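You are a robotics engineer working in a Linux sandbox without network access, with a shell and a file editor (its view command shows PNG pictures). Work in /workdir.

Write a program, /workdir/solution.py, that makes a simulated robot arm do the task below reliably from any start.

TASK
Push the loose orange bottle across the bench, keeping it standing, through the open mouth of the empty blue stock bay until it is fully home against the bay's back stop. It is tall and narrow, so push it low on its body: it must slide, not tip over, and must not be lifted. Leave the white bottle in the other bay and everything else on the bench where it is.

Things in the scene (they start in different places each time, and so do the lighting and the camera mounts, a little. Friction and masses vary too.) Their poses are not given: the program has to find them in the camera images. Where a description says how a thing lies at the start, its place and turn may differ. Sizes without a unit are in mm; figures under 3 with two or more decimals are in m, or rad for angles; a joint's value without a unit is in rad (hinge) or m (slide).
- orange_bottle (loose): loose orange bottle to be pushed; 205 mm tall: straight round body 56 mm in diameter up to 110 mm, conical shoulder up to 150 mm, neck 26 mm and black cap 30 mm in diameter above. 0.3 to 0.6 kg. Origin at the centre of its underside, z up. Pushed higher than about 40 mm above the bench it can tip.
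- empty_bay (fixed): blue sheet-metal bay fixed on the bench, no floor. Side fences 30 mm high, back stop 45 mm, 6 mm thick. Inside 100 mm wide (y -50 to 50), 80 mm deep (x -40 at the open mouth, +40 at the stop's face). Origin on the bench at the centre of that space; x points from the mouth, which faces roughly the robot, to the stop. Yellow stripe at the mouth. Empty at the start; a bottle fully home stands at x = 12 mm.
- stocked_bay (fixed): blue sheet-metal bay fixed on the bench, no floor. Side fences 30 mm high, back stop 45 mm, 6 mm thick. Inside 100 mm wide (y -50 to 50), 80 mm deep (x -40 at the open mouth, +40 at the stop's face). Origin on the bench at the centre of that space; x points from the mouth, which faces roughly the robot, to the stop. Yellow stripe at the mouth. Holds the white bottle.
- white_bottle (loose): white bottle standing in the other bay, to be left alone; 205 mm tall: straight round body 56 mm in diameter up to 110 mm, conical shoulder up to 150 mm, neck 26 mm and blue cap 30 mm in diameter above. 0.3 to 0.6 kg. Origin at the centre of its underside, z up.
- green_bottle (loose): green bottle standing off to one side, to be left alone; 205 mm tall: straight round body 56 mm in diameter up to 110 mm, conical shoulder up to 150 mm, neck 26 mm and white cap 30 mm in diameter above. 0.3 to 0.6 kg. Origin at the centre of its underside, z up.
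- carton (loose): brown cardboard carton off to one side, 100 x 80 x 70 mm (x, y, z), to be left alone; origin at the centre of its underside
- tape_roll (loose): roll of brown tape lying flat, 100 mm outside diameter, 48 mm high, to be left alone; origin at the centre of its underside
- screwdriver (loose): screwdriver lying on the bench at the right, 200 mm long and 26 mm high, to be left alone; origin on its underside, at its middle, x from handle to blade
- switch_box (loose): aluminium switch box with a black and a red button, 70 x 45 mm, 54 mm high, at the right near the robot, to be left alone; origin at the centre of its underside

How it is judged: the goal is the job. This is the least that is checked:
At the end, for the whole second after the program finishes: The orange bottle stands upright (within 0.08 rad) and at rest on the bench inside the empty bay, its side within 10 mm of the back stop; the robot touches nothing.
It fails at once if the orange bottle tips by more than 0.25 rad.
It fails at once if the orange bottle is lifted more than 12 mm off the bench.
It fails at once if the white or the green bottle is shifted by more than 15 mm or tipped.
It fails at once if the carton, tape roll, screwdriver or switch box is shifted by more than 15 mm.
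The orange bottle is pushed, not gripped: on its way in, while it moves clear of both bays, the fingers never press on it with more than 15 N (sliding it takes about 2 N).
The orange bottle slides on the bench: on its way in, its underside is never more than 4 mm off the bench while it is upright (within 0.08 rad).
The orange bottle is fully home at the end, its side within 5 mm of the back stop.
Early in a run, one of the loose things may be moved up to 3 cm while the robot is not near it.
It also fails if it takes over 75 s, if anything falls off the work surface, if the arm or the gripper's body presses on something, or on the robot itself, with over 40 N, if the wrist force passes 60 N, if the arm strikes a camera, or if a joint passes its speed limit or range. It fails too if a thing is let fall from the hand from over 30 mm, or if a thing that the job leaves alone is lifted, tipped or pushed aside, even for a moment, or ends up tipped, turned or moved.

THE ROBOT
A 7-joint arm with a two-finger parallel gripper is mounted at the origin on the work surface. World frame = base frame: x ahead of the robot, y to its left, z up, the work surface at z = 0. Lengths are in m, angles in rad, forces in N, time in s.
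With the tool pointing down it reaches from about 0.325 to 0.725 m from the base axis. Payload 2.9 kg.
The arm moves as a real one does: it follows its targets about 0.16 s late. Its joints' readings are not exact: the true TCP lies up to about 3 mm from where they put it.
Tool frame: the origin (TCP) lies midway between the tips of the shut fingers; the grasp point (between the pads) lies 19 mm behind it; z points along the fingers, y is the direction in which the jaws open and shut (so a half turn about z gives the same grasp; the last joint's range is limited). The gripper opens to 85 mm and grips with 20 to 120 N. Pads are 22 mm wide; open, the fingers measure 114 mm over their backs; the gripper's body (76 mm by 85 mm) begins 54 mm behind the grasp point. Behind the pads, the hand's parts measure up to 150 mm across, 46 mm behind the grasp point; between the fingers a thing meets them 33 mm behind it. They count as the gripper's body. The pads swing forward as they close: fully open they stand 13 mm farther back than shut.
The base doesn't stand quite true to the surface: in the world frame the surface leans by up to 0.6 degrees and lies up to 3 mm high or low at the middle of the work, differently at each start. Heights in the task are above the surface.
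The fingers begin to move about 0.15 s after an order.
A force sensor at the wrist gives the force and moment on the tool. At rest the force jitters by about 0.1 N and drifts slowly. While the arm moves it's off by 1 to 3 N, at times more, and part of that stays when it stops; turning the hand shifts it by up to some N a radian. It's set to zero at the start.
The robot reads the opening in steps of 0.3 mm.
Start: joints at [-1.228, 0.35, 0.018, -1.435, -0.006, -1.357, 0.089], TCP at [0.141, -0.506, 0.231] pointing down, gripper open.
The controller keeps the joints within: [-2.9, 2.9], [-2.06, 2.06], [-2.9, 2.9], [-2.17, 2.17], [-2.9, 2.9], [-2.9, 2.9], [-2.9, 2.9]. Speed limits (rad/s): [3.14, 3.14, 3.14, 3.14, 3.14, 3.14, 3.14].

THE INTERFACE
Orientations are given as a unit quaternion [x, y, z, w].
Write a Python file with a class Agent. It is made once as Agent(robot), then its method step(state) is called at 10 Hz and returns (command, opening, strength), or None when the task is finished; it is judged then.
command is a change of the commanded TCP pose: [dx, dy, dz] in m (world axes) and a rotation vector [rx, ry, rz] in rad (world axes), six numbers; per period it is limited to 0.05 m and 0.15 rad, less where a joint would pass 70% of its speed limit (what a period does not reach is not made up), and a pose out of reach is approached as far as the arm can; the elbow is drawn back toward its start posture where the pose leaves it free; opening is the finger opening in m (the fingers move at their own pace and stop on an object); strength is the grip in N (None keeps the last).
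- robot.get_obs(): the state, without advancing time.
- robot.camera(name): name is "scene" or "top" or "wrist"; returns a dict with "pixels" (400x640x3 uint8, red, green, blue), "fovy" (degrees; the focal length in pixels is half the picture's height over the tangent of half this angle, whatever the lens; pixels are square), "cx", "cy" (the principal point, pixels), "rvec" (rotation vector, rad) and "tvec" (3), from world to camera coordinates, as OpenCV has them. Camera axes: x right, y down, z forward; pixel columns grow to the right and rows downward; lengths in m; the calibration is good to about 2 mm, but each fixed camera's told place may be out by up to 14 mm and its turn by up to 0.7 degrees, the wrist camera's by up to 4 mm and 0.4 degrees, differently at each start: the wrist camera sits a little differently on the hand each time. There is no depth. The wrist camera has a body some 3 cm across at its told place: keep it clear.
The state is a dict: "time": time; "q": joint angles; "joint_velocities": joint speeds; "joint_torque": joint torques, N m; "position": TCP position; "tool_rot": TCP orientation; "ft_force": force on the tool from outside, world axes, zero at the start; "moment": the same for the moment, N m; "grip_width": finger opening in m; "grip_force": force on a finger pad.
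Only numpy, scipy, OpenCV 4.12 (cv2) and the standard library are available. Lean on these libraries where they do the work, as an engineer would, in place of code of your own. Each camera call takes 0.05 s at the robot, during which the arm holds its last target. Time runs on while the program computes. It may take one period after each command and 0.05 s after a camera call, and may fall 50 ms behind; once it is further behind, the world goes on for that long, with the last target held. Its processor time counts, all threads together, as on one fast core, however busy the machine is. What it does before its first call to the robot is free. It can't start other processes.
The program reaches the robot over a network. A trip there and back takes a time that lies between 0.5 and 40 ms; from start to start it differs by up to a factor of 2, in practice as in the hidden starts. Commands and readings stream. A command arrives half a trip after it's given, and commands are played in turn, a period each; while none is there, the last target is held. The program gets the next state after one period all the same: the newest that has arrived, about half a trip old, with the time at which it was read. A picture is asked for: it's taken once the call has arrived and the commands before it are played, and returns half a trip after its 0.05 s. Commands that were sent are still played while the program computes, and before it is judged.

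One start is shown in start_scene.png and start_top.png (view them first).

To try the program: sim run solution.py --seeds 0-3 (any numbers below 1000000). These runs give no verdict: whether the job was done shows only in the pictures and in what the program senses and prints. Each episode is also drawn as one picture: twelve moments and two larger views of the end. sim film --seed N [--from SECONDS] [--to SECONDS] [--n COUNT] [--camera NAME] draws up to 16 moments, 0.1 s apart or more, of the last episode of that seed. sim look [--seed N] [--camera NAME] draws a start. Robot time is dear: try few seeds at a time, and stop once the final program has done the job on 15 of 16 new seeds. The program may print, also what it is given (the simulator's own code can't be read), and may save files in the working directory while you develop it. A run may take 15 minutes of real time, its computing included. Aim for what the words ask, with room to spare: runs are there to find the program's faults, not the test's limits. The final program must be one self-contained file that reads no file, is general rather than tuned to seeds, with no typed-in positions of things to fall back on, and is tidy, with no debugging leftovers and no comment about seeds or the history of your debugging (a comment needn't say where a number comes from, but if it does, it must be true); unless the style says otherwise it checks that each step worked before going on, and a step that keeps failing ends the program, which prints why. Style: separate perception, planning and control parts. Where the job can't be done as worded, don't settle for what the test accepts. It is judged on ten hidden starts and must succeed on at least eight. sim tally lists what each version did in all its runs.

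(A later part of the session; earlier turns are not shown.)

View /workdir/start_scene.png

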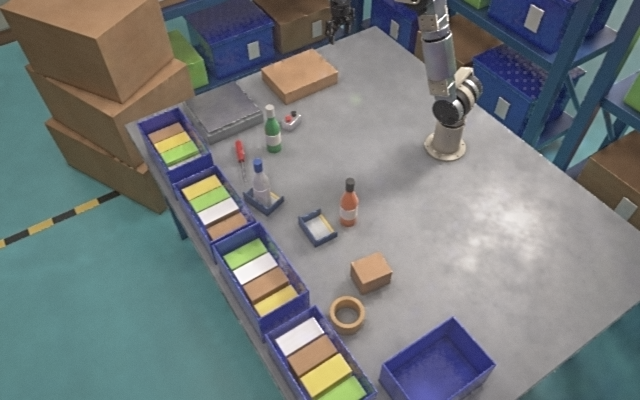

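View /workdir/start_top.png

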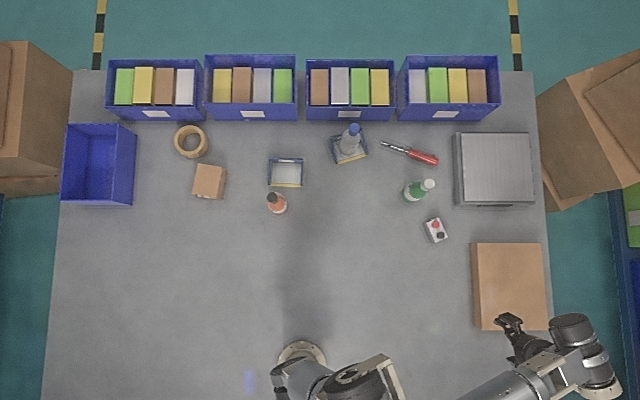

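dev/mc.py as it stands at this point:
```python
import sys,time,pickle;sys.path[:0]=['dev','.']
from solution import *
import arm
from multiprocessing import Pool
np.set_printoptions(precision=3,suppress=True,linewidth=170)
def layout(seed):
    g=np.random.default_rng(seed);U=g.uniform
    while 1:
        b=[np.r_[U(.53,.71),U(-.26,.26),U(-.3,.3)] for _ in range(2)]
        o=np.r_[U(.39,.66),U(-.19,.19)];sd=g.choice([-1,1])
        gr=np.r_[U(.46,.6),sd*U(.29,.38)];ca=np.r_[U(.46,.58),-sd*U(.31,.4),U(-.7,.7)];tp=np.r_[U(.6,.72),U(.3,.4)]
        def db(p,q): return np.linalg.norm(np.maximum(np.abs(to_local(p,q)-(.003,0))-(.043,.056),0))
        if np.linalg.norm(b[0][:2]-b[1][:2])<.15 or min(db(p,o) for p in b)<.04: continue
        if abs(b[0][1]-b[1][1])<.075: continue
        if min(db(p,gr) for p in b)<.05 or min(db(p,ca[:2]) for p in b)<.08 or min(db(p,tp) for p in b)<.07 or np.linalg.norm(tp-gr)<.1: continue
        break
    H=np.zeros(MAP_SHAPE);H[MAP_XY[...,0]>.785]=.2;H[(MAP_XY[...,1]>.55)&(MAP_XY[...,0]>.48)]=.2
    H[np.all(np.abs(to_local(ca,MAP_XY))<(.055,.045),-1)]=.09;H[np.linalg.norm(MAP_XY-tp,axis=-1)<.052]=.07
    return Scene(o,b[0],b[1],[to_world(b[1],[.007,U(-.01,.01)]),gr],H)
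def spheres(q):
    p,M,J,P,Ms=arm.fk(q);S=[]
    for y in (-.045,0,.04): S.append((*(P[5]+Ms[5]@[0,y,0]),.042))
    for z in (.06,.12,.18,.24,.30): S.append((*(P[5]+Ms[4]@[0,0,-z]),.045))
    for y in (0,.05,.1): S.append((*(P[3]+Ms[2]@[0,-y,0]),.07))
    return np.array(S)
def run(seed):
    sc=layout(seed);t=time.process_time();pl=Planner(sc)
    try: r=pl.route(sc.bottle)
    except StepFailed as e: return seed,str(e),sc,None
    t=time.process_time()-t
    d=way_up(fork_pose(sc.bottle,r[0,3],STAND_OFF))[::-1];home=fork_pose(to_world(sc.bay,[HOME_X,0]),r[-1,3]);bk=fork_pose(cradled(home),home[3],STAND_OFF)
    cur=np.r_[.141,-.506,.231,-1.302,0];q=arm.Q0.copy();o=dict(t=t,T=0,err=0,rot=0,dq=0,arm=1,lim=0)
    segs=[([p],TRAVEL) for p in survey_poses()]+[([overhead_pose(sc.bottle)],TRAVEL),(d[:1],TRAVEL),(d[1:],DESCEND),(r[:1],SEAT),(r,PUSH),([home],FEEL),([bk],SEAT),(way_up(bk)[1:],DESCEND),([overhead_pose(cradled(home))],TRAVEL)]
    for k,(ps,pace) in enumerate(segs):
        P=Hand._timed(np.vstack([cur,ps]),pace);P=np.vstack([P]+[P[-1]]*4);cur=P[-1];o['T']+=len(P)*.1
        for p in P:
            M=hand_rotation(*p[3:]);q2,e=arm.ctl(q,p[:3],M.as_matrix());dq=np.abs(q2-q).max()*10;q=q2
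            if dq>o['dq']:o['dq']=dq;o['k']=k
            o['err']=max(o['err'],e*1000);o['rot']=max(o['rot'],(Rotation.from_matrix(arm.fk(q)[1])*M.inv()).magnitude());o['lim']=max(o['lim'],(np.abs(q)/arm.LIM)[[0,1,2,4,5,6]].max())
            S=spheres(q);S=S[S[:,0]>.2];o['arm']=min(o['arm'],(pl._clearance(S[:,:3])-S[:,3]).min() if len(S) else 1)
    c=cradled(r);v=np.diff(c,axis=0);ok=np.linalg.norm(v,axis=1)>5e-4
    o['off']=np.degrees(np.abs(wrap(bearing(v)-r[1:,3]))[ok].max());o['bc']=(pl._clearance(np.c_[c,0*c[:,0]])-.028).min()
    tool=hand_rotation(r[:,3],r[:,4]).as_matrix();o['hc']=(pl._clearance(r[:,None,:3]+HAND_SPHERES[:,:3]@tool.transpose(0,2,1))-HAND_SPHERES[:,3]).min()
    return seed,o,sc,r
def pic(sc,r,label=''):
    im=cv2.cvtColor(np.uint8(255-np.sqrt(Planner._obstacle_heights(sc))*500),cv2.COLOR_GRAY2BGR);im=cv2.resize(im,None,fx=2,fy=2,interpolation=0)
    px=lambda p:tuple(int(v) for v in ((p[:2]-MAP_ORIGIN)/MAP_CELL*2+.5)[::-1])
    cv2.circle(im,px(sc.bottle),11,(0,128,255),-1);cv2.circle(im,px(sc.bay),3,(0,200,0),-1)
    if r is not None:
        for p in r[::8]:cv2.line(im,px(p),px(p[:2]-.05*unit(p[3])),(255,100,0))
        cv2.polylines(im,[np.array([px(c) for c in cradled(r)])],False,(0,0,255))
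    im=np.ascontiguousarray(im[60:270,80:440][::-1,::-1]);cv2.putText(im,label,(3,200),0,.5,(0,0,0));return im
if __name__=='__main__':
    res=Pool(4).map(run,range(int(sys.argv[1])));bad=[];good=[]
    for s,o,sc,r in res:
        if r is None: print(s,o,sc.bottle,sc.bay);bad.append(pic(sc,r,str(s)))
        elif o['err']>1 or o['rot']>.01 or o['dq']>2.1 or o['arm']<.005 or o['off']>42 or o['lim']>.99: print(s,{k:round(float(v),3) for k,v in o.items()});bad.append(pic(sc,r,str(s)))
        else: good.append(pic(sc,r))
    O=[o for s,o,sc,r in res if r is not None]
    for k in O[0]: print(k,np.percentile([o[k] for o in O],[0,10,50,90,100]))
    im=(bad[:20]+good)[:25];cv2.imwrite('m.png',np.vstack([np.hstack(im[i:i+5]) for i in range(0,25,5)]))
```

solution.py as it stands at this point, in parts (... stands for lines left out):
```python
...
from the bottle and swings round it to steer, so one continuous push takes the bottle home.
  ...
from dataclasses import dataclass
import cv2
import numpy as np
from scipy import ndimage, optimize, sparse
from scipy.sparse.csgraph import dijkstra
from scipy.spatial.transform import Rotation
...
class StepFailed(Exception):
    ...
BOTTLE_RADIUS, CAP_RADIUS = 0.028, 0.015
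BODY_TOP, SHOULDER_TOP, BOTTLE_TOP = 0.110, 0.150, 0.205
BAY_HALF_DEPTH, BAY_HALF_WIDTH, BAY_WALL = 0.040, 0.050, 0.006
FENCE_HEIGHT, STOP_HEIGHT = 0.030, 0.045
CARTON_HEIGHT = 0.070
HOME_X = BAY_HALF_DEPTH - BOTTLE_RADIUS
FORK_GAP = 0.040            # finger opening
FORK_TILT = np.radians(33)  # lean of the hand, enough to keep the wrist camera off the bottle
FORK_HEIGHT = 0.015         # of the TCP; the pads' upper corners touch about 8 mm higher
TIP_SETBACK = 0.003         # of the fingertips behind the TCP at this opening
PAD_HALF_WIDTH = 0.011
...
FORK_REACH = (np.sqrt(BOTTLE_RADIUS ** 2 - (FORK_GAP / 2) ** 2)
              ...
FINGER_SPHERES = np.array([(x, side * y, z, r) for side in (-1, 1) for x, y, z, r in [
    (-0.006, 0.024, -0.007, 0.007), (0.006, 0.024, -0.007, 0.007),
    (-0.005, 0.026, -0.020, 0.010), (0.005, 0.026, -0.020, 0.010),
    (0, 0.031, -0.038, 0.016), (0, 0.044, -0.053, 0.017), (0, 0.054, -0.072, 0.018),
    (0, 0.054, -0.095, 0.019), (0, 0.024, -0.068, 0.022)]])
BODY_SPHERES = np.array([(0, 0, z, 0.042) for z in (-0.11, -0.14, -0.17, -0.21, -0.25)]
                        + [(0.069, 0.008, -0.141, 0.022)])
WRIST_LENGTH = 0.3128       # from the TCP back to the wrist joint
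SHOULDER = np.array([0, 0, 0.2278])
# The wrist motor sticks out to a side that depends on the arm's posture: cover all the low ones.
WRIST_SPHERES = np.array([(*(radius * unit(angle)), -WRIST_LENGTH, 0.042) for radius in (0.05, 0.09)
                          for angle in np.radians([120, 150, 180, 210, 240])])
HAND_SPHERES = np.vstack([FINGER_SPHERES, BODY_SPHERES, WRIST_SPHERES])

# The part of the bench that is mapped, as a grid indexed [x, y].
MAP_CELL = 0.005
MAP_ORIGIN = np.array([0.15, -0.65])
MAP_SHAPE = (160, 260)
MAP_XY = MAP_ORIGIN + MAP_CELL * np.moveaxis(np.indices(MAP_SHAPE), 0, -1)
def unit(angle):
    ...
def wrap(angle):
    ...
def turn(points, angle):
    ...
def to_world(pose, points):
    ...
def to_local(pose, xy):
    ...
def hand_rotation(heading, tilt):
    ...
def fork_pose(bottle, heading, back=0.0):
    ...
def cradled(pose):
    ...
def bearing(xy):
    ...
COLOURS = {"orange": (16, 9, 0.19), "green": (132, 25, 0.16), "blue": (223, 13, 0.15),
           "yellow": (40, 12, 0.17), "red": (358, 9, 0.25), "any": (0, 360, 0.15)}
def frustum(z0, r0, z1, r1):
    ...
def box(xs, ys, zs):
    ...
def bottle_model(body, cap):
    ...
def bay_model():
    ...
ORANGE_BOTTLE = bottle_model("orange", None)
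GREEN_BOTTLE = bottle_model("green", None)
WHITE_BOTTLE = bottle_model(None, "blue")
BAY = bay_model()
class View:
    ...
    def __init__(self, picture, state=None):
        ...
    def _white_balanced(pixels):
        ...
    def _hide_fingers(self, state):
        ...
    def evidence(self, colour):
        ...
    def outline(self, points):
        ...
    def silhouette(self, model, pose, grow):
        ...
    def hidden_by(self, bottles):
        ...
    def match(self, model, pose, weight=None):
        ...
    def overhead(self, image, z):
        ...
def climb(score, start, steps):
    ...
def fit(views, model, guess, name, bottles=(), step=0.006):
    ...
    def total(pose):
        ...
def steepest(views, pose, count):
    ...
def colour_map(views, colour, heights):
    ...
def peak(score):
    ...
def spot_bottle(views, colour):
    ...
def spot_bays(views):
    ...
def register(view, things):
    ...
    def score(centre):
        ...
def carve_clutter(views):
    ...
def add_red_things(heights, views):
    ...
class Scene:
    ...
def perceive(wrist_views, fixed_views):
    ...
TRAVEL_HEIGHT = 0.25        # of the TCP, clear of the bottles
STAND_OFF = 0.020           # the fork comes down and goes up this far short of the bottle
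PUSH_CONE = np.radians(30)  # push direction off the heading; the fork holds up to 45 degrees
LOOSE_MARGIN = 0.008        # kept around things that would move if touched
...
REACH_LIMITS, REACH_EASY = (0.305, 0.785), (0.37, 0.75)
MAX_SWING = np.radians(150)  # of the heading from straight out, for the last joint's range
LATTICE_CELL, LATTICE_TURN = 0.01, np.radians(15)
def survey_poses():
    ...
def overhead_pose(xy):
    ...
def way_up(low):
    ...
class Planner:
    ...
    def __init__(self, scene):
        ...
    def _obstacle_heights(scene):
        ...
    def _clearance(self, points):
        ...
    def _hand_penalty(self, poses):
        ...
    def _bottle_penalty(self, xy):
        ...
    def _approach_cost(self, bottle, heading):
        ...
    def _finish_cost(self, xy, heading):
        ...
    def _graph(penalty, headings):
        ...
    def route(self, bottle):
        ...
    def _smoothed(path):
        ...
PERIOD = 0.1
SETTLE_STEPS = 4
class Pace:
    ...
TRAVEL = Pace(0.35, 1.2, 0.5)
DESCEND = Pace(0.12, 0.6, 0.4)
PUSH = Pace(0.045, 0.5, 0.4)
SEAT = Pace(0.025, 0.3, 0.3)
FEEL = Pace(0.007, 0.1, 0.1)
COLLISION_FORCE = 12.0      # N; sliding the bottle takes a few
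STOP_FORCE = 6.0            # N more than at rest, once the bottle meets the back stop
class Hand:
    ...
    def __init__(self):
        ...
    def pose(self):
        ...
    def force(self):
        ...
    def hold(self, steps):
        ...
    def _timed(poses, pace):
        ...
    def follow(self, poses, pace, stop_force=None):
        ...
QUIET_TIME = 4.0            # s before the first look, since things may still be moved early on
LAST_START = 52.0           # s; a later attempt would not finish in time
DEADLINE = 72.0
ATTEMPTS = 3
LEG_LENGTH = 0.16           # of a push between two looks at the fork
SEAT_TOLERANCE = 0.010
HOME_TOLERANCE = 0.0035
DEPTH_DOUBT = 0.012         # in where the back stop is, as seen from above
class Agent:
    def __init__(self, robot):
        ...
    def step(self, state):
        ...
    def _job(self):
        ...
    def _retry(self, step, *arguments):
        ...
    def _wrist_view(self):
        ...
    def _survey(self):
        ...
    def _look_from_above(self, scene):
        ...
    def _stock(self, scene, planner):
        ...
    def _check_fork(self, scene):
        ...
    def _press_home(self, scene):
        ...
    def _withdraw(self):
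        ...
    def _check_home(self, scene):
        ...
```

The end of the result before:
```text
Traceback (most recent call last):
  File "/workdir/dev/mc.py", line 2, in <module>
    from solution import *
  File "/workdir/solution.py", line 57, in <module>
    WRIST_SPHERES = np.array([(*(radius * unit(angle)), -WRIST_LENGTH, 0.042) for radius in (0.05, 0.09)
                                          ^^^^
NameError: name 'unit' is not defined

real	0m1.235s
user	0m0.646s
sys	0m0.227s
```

```bash
cd /workdir; python3 - <<'E'
s=open('solution.py').read()
s=s.replace('''np.array([(*(radius * unit(angle)), -WRIST_LENGTH, 0.042) for radius in (0.05, 0.09)
                          for angle in np.radians([120, 150, 180, 210, 240])])''','''np.array([(-out * np.cos(angle), out * np.sin(angle), -WRIST_LENGTH, 0.042)
                          for out in (0.05, 0.09) for angle in np.radians(range(-60, 61, 30))])''')
open('solution.py','w').write(s)
E
export OMP_NUM_THREADS=1 OPENBLAS_NUM_THREADS=1; time python3 dev/mc.py 120
```

```text
10 {'t': 0.758, 'T': 58.0, 'err': 0.007, 'rot': 0.0, 'dq': 2.004, 'arm': 0.049, 'lim': 0.962, 'k': 7.0, 'off': 47.363, 'bc': 0.013, 'hc': 0.013}
11 {'t': 0.666, 'T': 35.7, 'err': 0.011, 'rot': 0.0, 'dq': 3.511, 'arm': 0.104, 'lim': 0.87, 'k': 7.0, 'off': 28.7, 'bc': 0.016, 'hc': 0.01}
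16 {'t': 1.601, 'T': 39.7, 'err': 0.013, 'rot': 0.0, 'dq': 2.103, 'arm': 0.074, 'lim': 0.754, 'k': 7.0, 'off': 40.219, 'bc': 0.016, 'hc': 0.009}
17 {'t': 1.044, 'T': 41.1, 'err': 0.009, 'rot': 0.0, 'dq': 4.066, 'arm': 0.059, 'lim': 0.868, 'k': 7.0, 'off': 38.487, 'bc': 0.018, 'hc': 0.002}
22 {'t': 1.202, 'T': 32.4, 'err': 0.007, 'rot': 0.0, 'dq': 2.167, 'arm': 0.086, 'lim': 0.72, 'k': 7.0, 'off': 13.893, 'bc': 0.018, 'hc': 0.012}
25 {'t': 1.281, 'T': 48.6, 'err': 0.011, 'rot': 0.0, 'dq': 1.276, 'arm': 0.095, 'lim': 0.761, 'k': 7.0, 'off': 44.488, 'bc': 0.012, 'hc': -0.001}
27 {'t': 0.671, 'T': 32.7, 'err': 0.007, 'rot': 0.0, 'dq': 2.131, 'arm': 0.063, 'lim': 0.772, 'k': 7.0, 'off': 30.0, 'bc': 0.014, 'hc': 0.013}
29 {'t': 0.6, 'T': 42.8, 'err': 0.009, 'rot': 0.0, 'dq': 1.789, 'arm': 0.072, 'lim': 0.825, 'k': 7.0, 'off': 47.532, 'bc': 0.016, 'hc': 0.007}
33 there is no free way to push the bottle into the bay [0.496 0.149] [ 0.697 -0.086 -0.179]
34 there is no room or reach to get the fingers to the bottle [0.628 0.152] [ 0.531  0.194 -0.154]
35 {'t': 0.753, 'T': 33.4, 'err': 0.009, 'rot': 0.0, 'dq': 2.336, 'arm': 0.104, 'lim': 0.801, 'k': 7.0, 'off': 26.101, 'bc': 0.018, 'hc': 0.012}
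36 {'t': 0.646, 'T': 37.6, 'err': 0.01, 'rot': 0.0, 'dq': 1.861, 'arm': 0.095, 'lim': 0.789, 'k': 7.0, 'off': 44.842, 'bc': 0.012, 'hc': 0.013}
38 there is no free way to push the bottle into the bay [0.448 0.11 ] [ 0.661 -0.231 -0.185]
39 there is no free way to push the bottle into the bay [0.596 0.059] [ 0.547 -0.184 -0.111]
40 {'t': 0.921, 'T': 39.1, 'err': 0.01, 'rot': 0.0, 'dq': 3.886, 'arm': 0.022, 'lim': 0.793, 'k': 7.0, 'off': 46.932, 'bc': 0.015, 'hc': 0.011}
42 {'t': 0.887, 'T': 33.5, 'err': 0.009, 'rot': 0.0, 'dq': 2.665, 'arm': 0.006, 'lim': 0.839, 'k': 7.0, 'off': 17.929, 'bc': 0.015, 'hc': 0.007}
44 {'t': 0.71, 'T': 47.4, 'err': 0.011, 'rot': 0.0, 'dq': 3.651, 'arm': 0.003, 'lim': 0.828, 'k': 7.0, 'off': 44.305, 'bc': 0.016, 'hc': -0.002}
45 there is no free way to push the bottle into the bay [ 0.601 -0.149] [ 0.571  0.228 -0.17 ]
47 {'t': 0.645, 'T': 45.5, 'err': 0.011, 'rot': 0.0, 'dq': 2.524, 'arm': 0.087, 'lim': 0.76, 'k': 7.0, 'off': 39.946, 'bc': 0.014, 'hc': 0.014}
49 there is no free way to push the bottle into the bay [0.655 0.104] [ 0.537 -0.199  0.068]
57 {'t': 0.722, 'T': 32.1, 'err': 0.01, 'rot': 0.0, 'dq': 2.917, 'arm': 0.101, 'lim': 0.812, 'k': 7.0, 'off': 30.0, 'bc': 0.015, 'hc': 0.012}
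62 {'t': 0.707, 'T': 33.9, 'err': 0.008, 'rot': 0.0, 'dq': 1.054, 'arm': 0.101, 'lim': 0.75, 'k': 5.0, 'off': 43.036, 'bc': 0.016, 'hc': 0.013}
63 there is no free way to push the bottle into the bay [0.428 0.006] [ 0.621 -0.219  0.168]
64 {'t': 0.986, 'T': 36.7, 'err': 0.008, 'rot': 0.0, 'dq': 1.75, 'arm': 0.074, 'lim': 0.755, 'k': 7.0, 'off': 45.425, 'bc': 0.012, 'hc': 0.01}
70 {'t': 0.753, 'T': 30.7, 'err': 0.013, 'rot': 0.0, 'dq': 3.315, 'arm': 0.078, 'lim': 0.8, 'k': 7.0, 'off': 30.169, 'bc': 0.01, 'hc': 0.015}
71 {'t': 0.536, 'T': 38.8, 'err': 0.011, 'rot': 0.0, 'dq': 4.076, 'arm': 0.044, 'lim': 0.79, 'k': 7.0, 'off': 47.502, 'bc': 0.014, 'hc': 0.01}
74 there is no free way to push the bottle into the bay [0.503 0.058] [ 0.684 -0.23   0.148]
75 {'t': 0.896, 'T': 32.6, 'err': 0.009, 'rot': 0.0, 'dq': 3.383, 'arm': 0.105, 'lim': 0.875, 'k': 7.0, 'off': 27.926, 'bc': 0.018, 'hc': 0.013}
76 {'t': 1.207, 'T': 38.4, 'err': 0.009, 'rot': 0.0, 'dq': 3.794, 'arm': 0.104, 'lim': 0.842, 'k': 7.0, 'off': 44.069, 'bc': 0.018, 'hc': 0.012}
77 {'t': 0.479, 'T': 46.1, 'err': 0.01, 'rot': 0.0, 'dq': 2.902, 'arm': 0.024, 'lim': 0.759, 'k': 5.0, 'off': 46.627, 'bc': 0.016, 'hc': 0.007}
83 {'t': 1.243, 'T': 43.1, 'err': 0.009, 'rot': 0.0, 'dq': 1.642, 'arm': 0.084, 'lim': 0.792, 'k': 7.0, 'off': 45.704, 'bc': 0.018, 'hc': 0.011}
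89 {'t': 0.776, 'T': 28.9, 'err': 0.01, 'rot': 0.0, 'dq': 2.243, 'arm': 0.081, 'lim': 0.584, 'k': 5.0, 'off': 18.304, 'bc': 0.016, 'hc': 0.011}
92 {'t': 0.809, 'T': 45.8, 'err': 0.009, 'rot': 0.0, 'dq': 2.275, 'arm': 0.06, 'lim': 0.725, 'k': 7.0, 'off': 47.652, 'bc': 0.009, 'hc': 0.01}
93 {'t': 0.858, 'T': 26.0, 'err': 0.009, 'rot': 0.0, 'dq': 2.57, 'arm': 0.13, 'lim': 0.536, 'k': 5.0, 'off': 13.863, 'bc': 0.015, 'hc': 0.012}
95 there is no free way to push the bottle into the bay [0.434 0.106] [ 0.627  0.215 -0.164]
96 {'t': 0.769, 'T': 40.8, 'err': 0.012, 'rot': 0.0, 'dq': 3.721, 'arm': 0.062, 'lim': 0.786, 'k': 7.0, 'off': 27.688, 'bc': 0.013, 'hc': 0.01}
97 {'t': 0.572, 'T': 45.7, 'err': 0.011, 'rot': 0.0, 'dq': 3.1, 'arm': 0.074, 'lim': 0.813, 'k': 7.0, 'off': 41.274, 'bc': 0.017, 'hc': 0.014}
98 {'t': 1.172, 'T': 37.0, 'err': 0.012, 'rot': 0.0, 'dq': 1.88, 'arm': 0.009, 'lim': 0.714, 'k': 5.0, 'off': 42.467, 'bc': 0.015, 'hc': 0.004}
101 {'t': 1.351, 'T': 34.8, 'err': 0.01, 'rot': 0.0, 'dq': 3.261, 'arm': 0.118, 'lim': 0.863, 'k': 7.0, 'off': 13.81, 'bc': 0.017, 'hc': 0.012}
102 {'t': 0.683, 'T': 33.2, 'err': 0.012, 'rot': 0.0, 'dq': 2.781, 'arm': 0.104, 'lim': 0.899, 'k': 7.0, 'off': 38.95, 'bc': 0.013, 'hc': 0.013}
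103 {'t': 0.691, 'T': 35.2, 'err': 0.011, 'rot': 0.0, 'dq': 4.038, 'arm': 0.058, 'lim': 0.82, 'k': 7.0, 'off': 41.253, 'bc': 0.01, 'hc': 0.01}
104 {'t': 0.8, 'T': 59.6, 'err': 0.01, 'rot': 0.0, 'dq': 2.478, 'arm': 0.09, 'lim': 0.813, 'k': 7.0, 'off': 48.294, 'bc': 0.008, 'hc': 0.0}
105 {'t': 1.229, 'T': 36.9, 'err': 0.007, 'rot': 0.0, 'dq': 2.232, 'arm': 0.093, 'lim': 0.831, 'k': 7.0, 'off': 15.162, 'bc': 0.015, 'hc': 0.006}
111 {'t': 1.555, 'T': 44.1, 'err': 0.009, 'rot': 0.0, 'dq': 3.938, 'arm': 0.034, 'lim': 0.846, 'k': 7.0, 'off': 40.31, 'bc': 0.009, 'hc': 0.0}
112 there is no free way to push the bottle into the bay [ 0.613 -0.09 ] [0.551 0.179 0.179]
116 {'t': 0.817, 'T': 30.5, 'err': 0.008, 'rot': 0.0, 'dq': 2.543, 'arm': 0.089, 'lim': 0.742, 'k': 7.0, 'off': 30.865, 'bc': 0.009, 'hc': 0.013}
117 there is no free way to push the bottle into the bay [0.58  0.095] [ 0.65  -0.092 -0.015]
t [0.479 0.646 0.816 1.251 1.609]
T [24.7  27.86 32.5  41.44 59.6 ]
err [0.007 0.007 0.009 0.011 0.013]
rot [0. 0. 0. 0. 0.]
dq [0.878 1.147 1.329 3.272 4.076]
arm [0.003 0.043 0.086 0.118 0.144]
lim [0.536 0.611 0.754 0.843 0.962]
k [ 4.  4.  5.  7. 10.]
off [ 5.738 13.793 27.562 44.342 48.294]
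bc [-0.001  0.012  0.015  0.018  0.021]
hc [-0.002  0.004  0.011  0.013  0.015]

real	0m53.957s
user	2m38.402s
sys	0m24.807s
```

View /workdir/m.png

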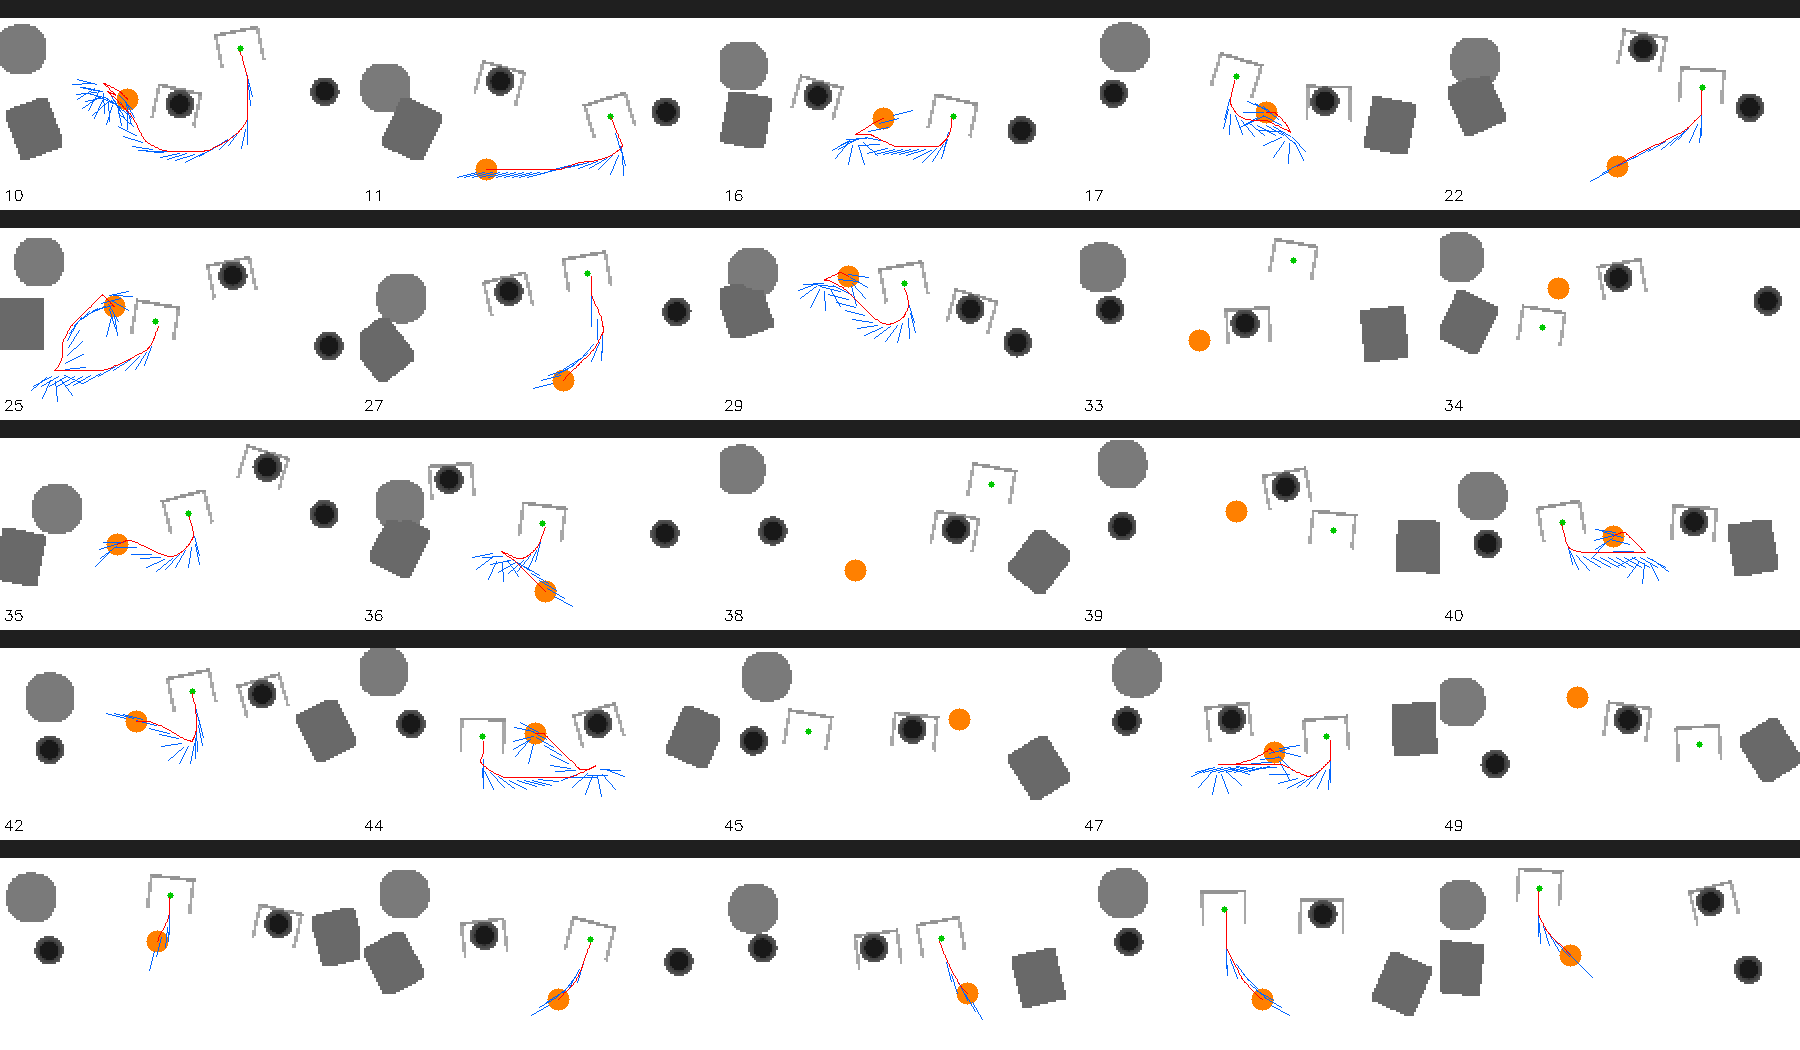

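```bash
cd /workdir; for s in $(seq 31 80); do sim look --seed $s --camera top >/dev/null; done; ls pics | grep -c look; cat > dev/lay.py <<'E'
import sys,pickle;sys.path[:0]=['dev','.']
from solution import *
np.set_printoptions(precision=3,suppress=True,linewidth=170)
ref=pickle.load(open('dev/data/sv9.pkl','rb'))[1][0][1]['top'];sift=cv2.SIFT_create()
g=lambda i:cv2.createCLAHE(2,(4,4)).apply(cv2.cvtColor(i,cv2.COLOR_RGB2GRAY))
m=np.ones((400,640),np.uint8);m[125:270,150:450]=0;m[280:]=0;m[:50]=0
k0,d0=sift.detectAndCompute(g(ref['pixels']),m);L={}
for s in range(1,81):
    im=cv2.imread(f'pics/look_{s if s<7 else s+1}.png')[...,::-1].copy();k,d=sift.detectAndCompute(g(im),m)
    mm=[a for a,b in cv2.BFMatcher().knnMatch(d,d0,k=2) if a.distance<.8*b.distance]
    A,_=cv2.estimateAffine2D(np.float32([k[a.queryIdx].pt for a in mm]),np.float32([k0[a.trainIdx].pt for a in mm]))
    v=View(dict(ref,pixels=cv2.warpAffine(im,A,(640,400),borderMode=cv2.BORDER_REPLICATE)));v.centre+=(-1.4,-3.4)
    full=v.visible.copy();v.visible[:122]=0;v.visible[:,:150]=0;v.visible[:,460:]=0
    try: sc=perceive([v],[])
    except StepFailed as e: print(s,e);continue
    c=np.minimum(sc.clutter,.08);c[MAP_XY[...,0]>.73]=0;c[np.abs(MAP_XY[...,1])>.44]=0;c[np.abs(MAP_XY[...,1])<.24]=0;add_red_things(c,[v]);c[MAP_XY[...,0]>.785]=.2;sc.clutter=c
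    L[s]=sc
pickle.dump(L,open('dev/data/lay.pkl','wb'))
for n,f in dict(o=lambda s:s.bottle,b=lambda s:s.bay,sb=lambda s:s.stocked_bay,g=lambda s:np.abs(s.other_bottles[1])).items(): print(n,np.percentile([f(s) for s in L.values()],[0,5,50,95,100],axis=0).T)
E
export OMP_NUM_THREADS=1 OPENBLAS_NUM_THREADS=1; python3 dev/lay.py
python3 - <<'E'
s=open('dev/mc.py').read()
s=s.replace("def spheres(q):",'''LAY=pickle.load(open('dev/data/lay.pkl','rb'))
def layout(seed):
    import copy
    sc=copy.deepcopy(list(LAY.values())[seed%len(LAY)]);g=np.random.default_rng(seed)
    db=lambda p,q:np.linalg.norm(np.maximum(np.abs(to_local(p,q)-(.003,0))-(.043,.056),0))
    for _ in range(100):
        o=sc.bottle+g.uniform(.015,.03)*unit(g.uniform(0,6.3))
        if min(db(p,o) for p in (sc.bay,sc.stocked_bay))>.033:break
    sc.bottle=o;return sc
def spheres(q):''')
open('dev/mc.py','w').write(s)
E
python3 dev/mc.py 160
```

```text
81
6 the green bottle was not recognised in the pictures
13 the green bottle was not recognised in the pictures
15 the green bottle was not recognised in the pictures
17 the green bottle was not recognised in the pictures
19 the green bottle was not recognised in the pictures
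21 the green bottle was not recognised in the pictures
23 the green bottle was not recognised in the pictures
39 the green bottle was not recognised in the pictures
41 the white bottle was not recognised in the pictures
42 the green bottle was not recognised in the pictures
49 the green bottle was not recognised in the pictures
54 the green bottle was not recognised in the pictures
60 the green bottle was not recognised in the pictures
63 the green bottle was not recognised in the pictures
71 the empty bay was not recognised in the pictures
74 the empty bay was not recognised in the pictures
o [[ 0.402  0.429  0.52   0.614  0.636]
 [-0.201 -0.17  -0.017  0.158  0.197]]
b [[ 0.523  0.542  0.632  0.694  0.712]
 [-0.278 -0.252 -0.049  0.217  0.261]
 [-0.311 -0.278 -0.012  0.276  0.312]]
sb [[ 0.52   0.545  0.639  0.7    0.705]
 [-0.244 -0.219  0.056  0.23   0.265]
 [-0.559 -0.34   0.02   0.348  0.52 ]]
g [[0.452 0.468 0.527 0.598 0.612]
 [0.278 0.301 0.339 0.383 0.412]]
1 there is no free way to push the bottle into the bay [ 0.624 -0.048] [ 0.664  0.192 -0.238]
6 {'t': 0.973, 'T': 39.3, 'err': 0.01, 'rot': 0.0, 'dq': 3.001, 'arm': 0.014, 'lim': 0.803, 'k': 7.0, 'off': 48.264, 'bc': 0.013, 'hc': 0.011}
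7 {'t': 1.212, 'T': 32.4, 'err': 0.012, 'rot': 0.0, 'dq': 2.518, 'arm': 0.125, 'lim': 0.971, 'k': 7.0, 'off': 27.898, 'bc': 0.017, 'hc': 0.008}
9 {'t': 1.181, 'T': 26.7, 'err': 0.01, 'rot': 0.0, 'dq': 2.371, 'arm': 0.125, 'lim': 0.55, 'k': 5.0, 'off': 13.88, 'bc': 0.018, 'hc': 0.015}
11 {'t': 0.806, 'T': 36.2, 'err': 0.007, 'rot': 0.0, 'dq': 2.082, 'arm': 0.035, 'lim': 0.785, 'k': 7.0, 'off': 42.461, 'bc': 0.018, 'hc': 0.007}
12 there is no free way to push the bottle into the bay [0.65 0.12] [ 0.622 -0.253 -0.076]
17 {'t': 0.737, 'T': 48.0, 'err': 0.01, 'rot': 0.0, 'dq': 4.035, 'arm': 0.005, 'lim': 0.917, 'k': 7.0, 'off': 43.285, 'bc': 0.016, 'hc': 0.008}
18 {'t': 1.354, 'T': 39.5, 'err': 0.01, 'rot': 0.0, 'dq': 3.892, 'arm': 0.046, 'lim': 0.843, 'k': 7.0, 'off': 40.787, 'bc': 0.016, 'hc': 0.014}
26 there is no free way to push the bottle into the bay [0.496 0.201] [0.658 0.261 0.092]
41 {'t': 0.862, 'T': 29.5, 'err': 0.009, 'rot': 0.0, 'dq': 2.666, 'arm': 0.109, 'lim': 0.744, 'k': 7.0, 'off': 17.009, 'bc': 0.016, 'hc': 0.012}
44 {'t': 0.942, 'T': 45.6, 'err': 0.011, 'rot': 0.0, 'dq': 4.074, 'arm': 0.069, 'lim': 0.872, 'k': 7.0, 'off': 41.156, 'bc': 0.005, 'hc': 0.006}
49 {'t': 0.793, 'T': 43.9, 'err': 0.007, 'rot': 0.0, 'dq': 2.201, 'arm': 0.073, 'lim': 0.779, 'k': 7.0, 'off': 42.296, 'bc': 0.009, 'hc': 0.0}
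50 {'t': 1.849, 'T': 41.4, 'err': 0.01, 'rot': 0.0, 'dq': 2.089, 'arm': 0.029, 'lim': 0.732, 'k': 7.0, 'off': 47.369, 'bc': 0.018, 'hc': 0.011}
51 there is no free way to push the bottle into the bay [ 0.599 -0.028] [ 0.608 -0.208  0.086]
52 {'t': 0.801, 'T': 36.8, 'err': 0.009, 'rot': 0.0, 'dq': 1.196, 'arm': 0.069, 'lim': 0.754, 'k': 4.0, 'off': 45.403, 'bc': 0.017, 'hc': 0.009}
53 {'t': 0.679, 'T': 26.1, 'err': 0.009, 'rot': 0.0, 'dq': 2.215, 'arm': 0.108, 'lim': 0.599, 'k': 5.0, 'off': 29.076, 'bc': 0.013, 'hc': 0.012}
54 {'t': 0.993, 'T': 37.8, 'err': 0.012, 'rot': 0.0, 'dq': 1.356, 'arm': 0.077, 'lim': 0.756, 'k': 5.0, 'off': 42.796, 'bc': 0.015, 'hc': 0.007}
57 there is no free way to push the bottle into the bay [ 0.55  -0.027] [ 0.643 -0.239  0.312]
61 {'t': 1.052, 'T': 35.6, 'err': 0.01, 'rot': 0.0, 'dq': 3.74, 'arm': 0.092, 'lim': 0.896, 'k': 7.0, 'off': 40.431, 'bc': 0.015, 'hc': 0.008}
65 there is no free way to push the bottle into the bay [ 0.587 -0.044] [ 0.664  0.192 -0.238]
70 {'t': 1.701, 'T': 40.6, 'err': 0.008, 'rot': 0.0, 'dq': 2.792, 'arm': 0.029, 'lim': 0.775, 'k': 7.0, 'off': 48.076, 'bc': 0.017, 'hc': 0.009}
71 {'t': 0.76, 'T': 31.4, 'err': 0.01, 'rot': 0.0, 'dq': 3.059, 'arm': 0.125, 'lim': 0.944, 'k': 7.0, 'off': 23.256, 'bc': 0.016, 'hc': 0.007}
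73 {'t': 0.725, 'T': 27.1, 'err': 0.012, 'rot': 0.0, 'dq': 1.526, 'arm': 0.125, 'lim': 0.75, 'k': 7.0, 'off': 42.308, 'bc': 0.016, 'hc': 0.009}
75 {'t': 1.334, 'T': 46.6, 'err': 0.009, 'rot': 0.0, 'dq': 1.692, 'arm': 0.037, 'lim': 0.775, 'k': 7.0, 'off': 47.782, 'bc': 0.013, 'hc': 0.01}
76 there is no free way to push the bottle into the bay [0.66  0.124] [ 0.622 -0.253 -0.076]
81 {'t': 0.762, 'T': 47.8, 'err': 0.01, 'rot': 0.0, 'dq': 3.767, 'arm': 0.002, 'lim': 0.917, 'k': 7.0, 'off': 43.335, 'bc': 0.017, 'hc': 0.008}
82 {'t': 0.805, 'T': 39.8, 'err': 0.01, 'rot': 0.0, 'dq': 3.828, 'arm': 0.048, 'lim': 0.859, 'k': 7.0, 'off': 39.323, 'bc': 0.016, 'hc': 0.01}
84 {'t': 0.926, 'T': 35.2, 'err': 0.008, 'rot': 0.0, 'dq': 1.17, 'arm': 0.046, 'lim': 0.736, 'k': 7.0, 'off': 42.478, 'bc': 0.016, 'hc': 0.011}
88 {'t': 0.816, 'T': 31.0, 'err': 0.009, 'rot': 0.0, 'dq': 1.846, 'arm': 0.116, 'lim': 0.688, 'k': 7.0, 'off': 42.48, 'bc': 0.021, 'hc': 0.012}
90 there is no free way to push the bottle into the bay [0.485 0.16 ] [0.658 0.261 0.092]
94 {'t': 0.772, 'T': 43.6, 'err': 0.009, 'rot': 0.0, 'dq': 3.15, 'arm': 0.033, 'lim': 0.766, 'k': 7.0, 'off': 47.803, 'bc': 0.015, 'hc': 0.013}
105 {'t': 0.773, 'T': 30.1, 'err': 0.008, 'rot': 0.0, 'dq': 1.717, 'arm': 0.101, 'lim': 0.71, 'k': 7.0, 'off': 42.481, 'bc': 0.015, 'hc': 0.01}
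108 {'t': 0.746, 'T': 45.9, 'err': 0.012, 'rot': 0.0, 'dq': 3.996, 'arm': 0.067, 'lim': 0.868, 'k': 7.0, 'off': 42.46, 'bc': 0.002, 'hc': 0.009}
113 there is no free way to push the bottle into the bay [0.577 0.09 ] [ 0.54  -0.046 -0.111]
114 {'t': 1.621, 'T': 42.3, 'err': 0.01, 'rot': 0.0, 'dq': 2.45, 'arm': 0.032, 'lim': 0.72, 'k': 7.0, 'off': 47.625, 'bc': 0.016, 'hc': 0.011}
115 there is no free way to push the bottle into the bay [ 0.59  -0.071] [ 0.608 -0.208  0.086]
116 {'t': 0.933, 'T': 39.7, 'err': 0.008, 'rot': 0.0, 'dq': 1.178, 'arm': 0.07, 'lim': 0.735, 'k': 7.0, 'off': 47.635, 'bc': 0.019, 'hc': 0.012}
117 {'t': 1.277, 'T': 25.6, 'err': 0.007, 'rot': 0.0, 'dq': 2.557, 'arm': 0.108, 'lim': 0.516, 'k': 5.0, 'off': 29.091, 'bc': 0.016, 'hc': 0.01}
118 {'t': 0.8, 'T': 40.3, 'err': 0.01, 'rot': 0.0, 'dq': 1.013, 'arm': 0.077, 'lim': 0.753, 'k': 5.0, 'off': 42.847, 'bc': 0.017, 'hc': 0.002}
121 there is no free way to push the bottle into the bay [ 0.568 -0.008] [ 0.643 -0.239  0.312]
125 {'t': 0.853, 'T': 34.9, 'err': 0.01, 'rot': 0.0, 'dq': 3.708, 'arm': 0.123, 'lim': 0.864, 'k': 7.0, 'off': 28.35, 'bc': 0.015, 'hc': 0.009}
129 there is no free way to push the bottle into the bay [ 0.605 -0.021] [ 0.664  0.192 -0.238]
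134 {'t': 0.873, 'T': 38.2, 'err': 0.009, 'rot': 0.0, 'dq': 2.829, 'arm': 0.022, 'lim': 0.802, 'k': 7.0, 'off': 45.519, 'bc': 0.013, 'hc': 0.011}
135 {'t': 0.859, 'T': 32.5, 'err': 0.013, 'rot': 0.0, 'dq': 2.873, 'arm': 0.123, 'lim': 0.816, 'k': 7.0, 'off': 40.404, 'bc': 0.015, 'hc': 0.011}
137 {'t': 0.793, 'T': 26.5, 'err': 0.01, 'rot': 0.0, 'dq': 2.373, 'arm': 0.125, 'lim': 0.553, 'k': 5.0, 'off': 13.88, 'bc': 0.017, 'hc': 0.015}
139 {'t': 0.687, 'T': 34.9, 'err': 0.007, 'rot': 0.0, 'dq': 2.113, 'arm': 0.039, 'lim': 0.79, 'k': 7.0, 'off': 33.41, 'bc': 0.013, 'hc': 0.006}
140 there is no free way to push the bottle into the bay [0.615 0.108] [ 0.622 -0.253 -0.076]
145 {'t': 0.731, 'T': 48.1, 'err': 0.01, 'rot': 0.0, 'dq': 3.716, 'arm': -0.002, 'lim': 0.913, 'k': 7.0, 'off': 43.026, 'bc': 0.016, 'hc': 0.008}
146 {'t': 0.795, 'T': 29.4, 'err': 0.01, 'rot': 0.0, 'dq': 1.223, 'arm': 0.083, 'lim': 0.678, 'k': 4.0, 'off': 42.484, 'bc': 0.015, 'hc': 0.004}
154 there is no free way to push the bottle into the bay [0.481 0.158] [0.658 0.261 0.092]
157 {'t': 0.744, 'T': 31.0, 'err': 0.007, 'rot': 0.0, 'dq': 2.526, 'arm': 0.156, 'lim': 0.738, 'k': 7.0, 'off': 19.436, 'bc': 0.017, 'hc': 0.009}
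158 {'t': 0.756, 'T': 43.4, 'err': 0.009, 'rot': 0.0, 'dq': 3.003, 'arm': 0.033, 'lim': 0.766, 'k': 7.0, 'off': 47.83, 'bc': 0.016, 'hc': 0.009}
t [0.63  0.735 0.913 1.429 2.209]
T [25.2  27.1  30.95 39.6  48.1 ]
err [0.007 0.007 0.008 0.01  0.013]
rot [0. 0. 0. 0. 0.]
dq [0.823 1.121 1.243 2.811 4.074]
arm [-0.002  0.041  0.098  0.126  0.165]
lim [0.516 0.565 0.737 0.825 0.971]
k [ 4.   4.   4.5  7.  10. ]
off [ 5.224 13.874 27.488 42.64  48.264]
bc [0.002 0.013 0.016 0.018 0.021]
hc [-0.002  0.005  0.01   0.013  0.016]
```

View /workdir/m.png

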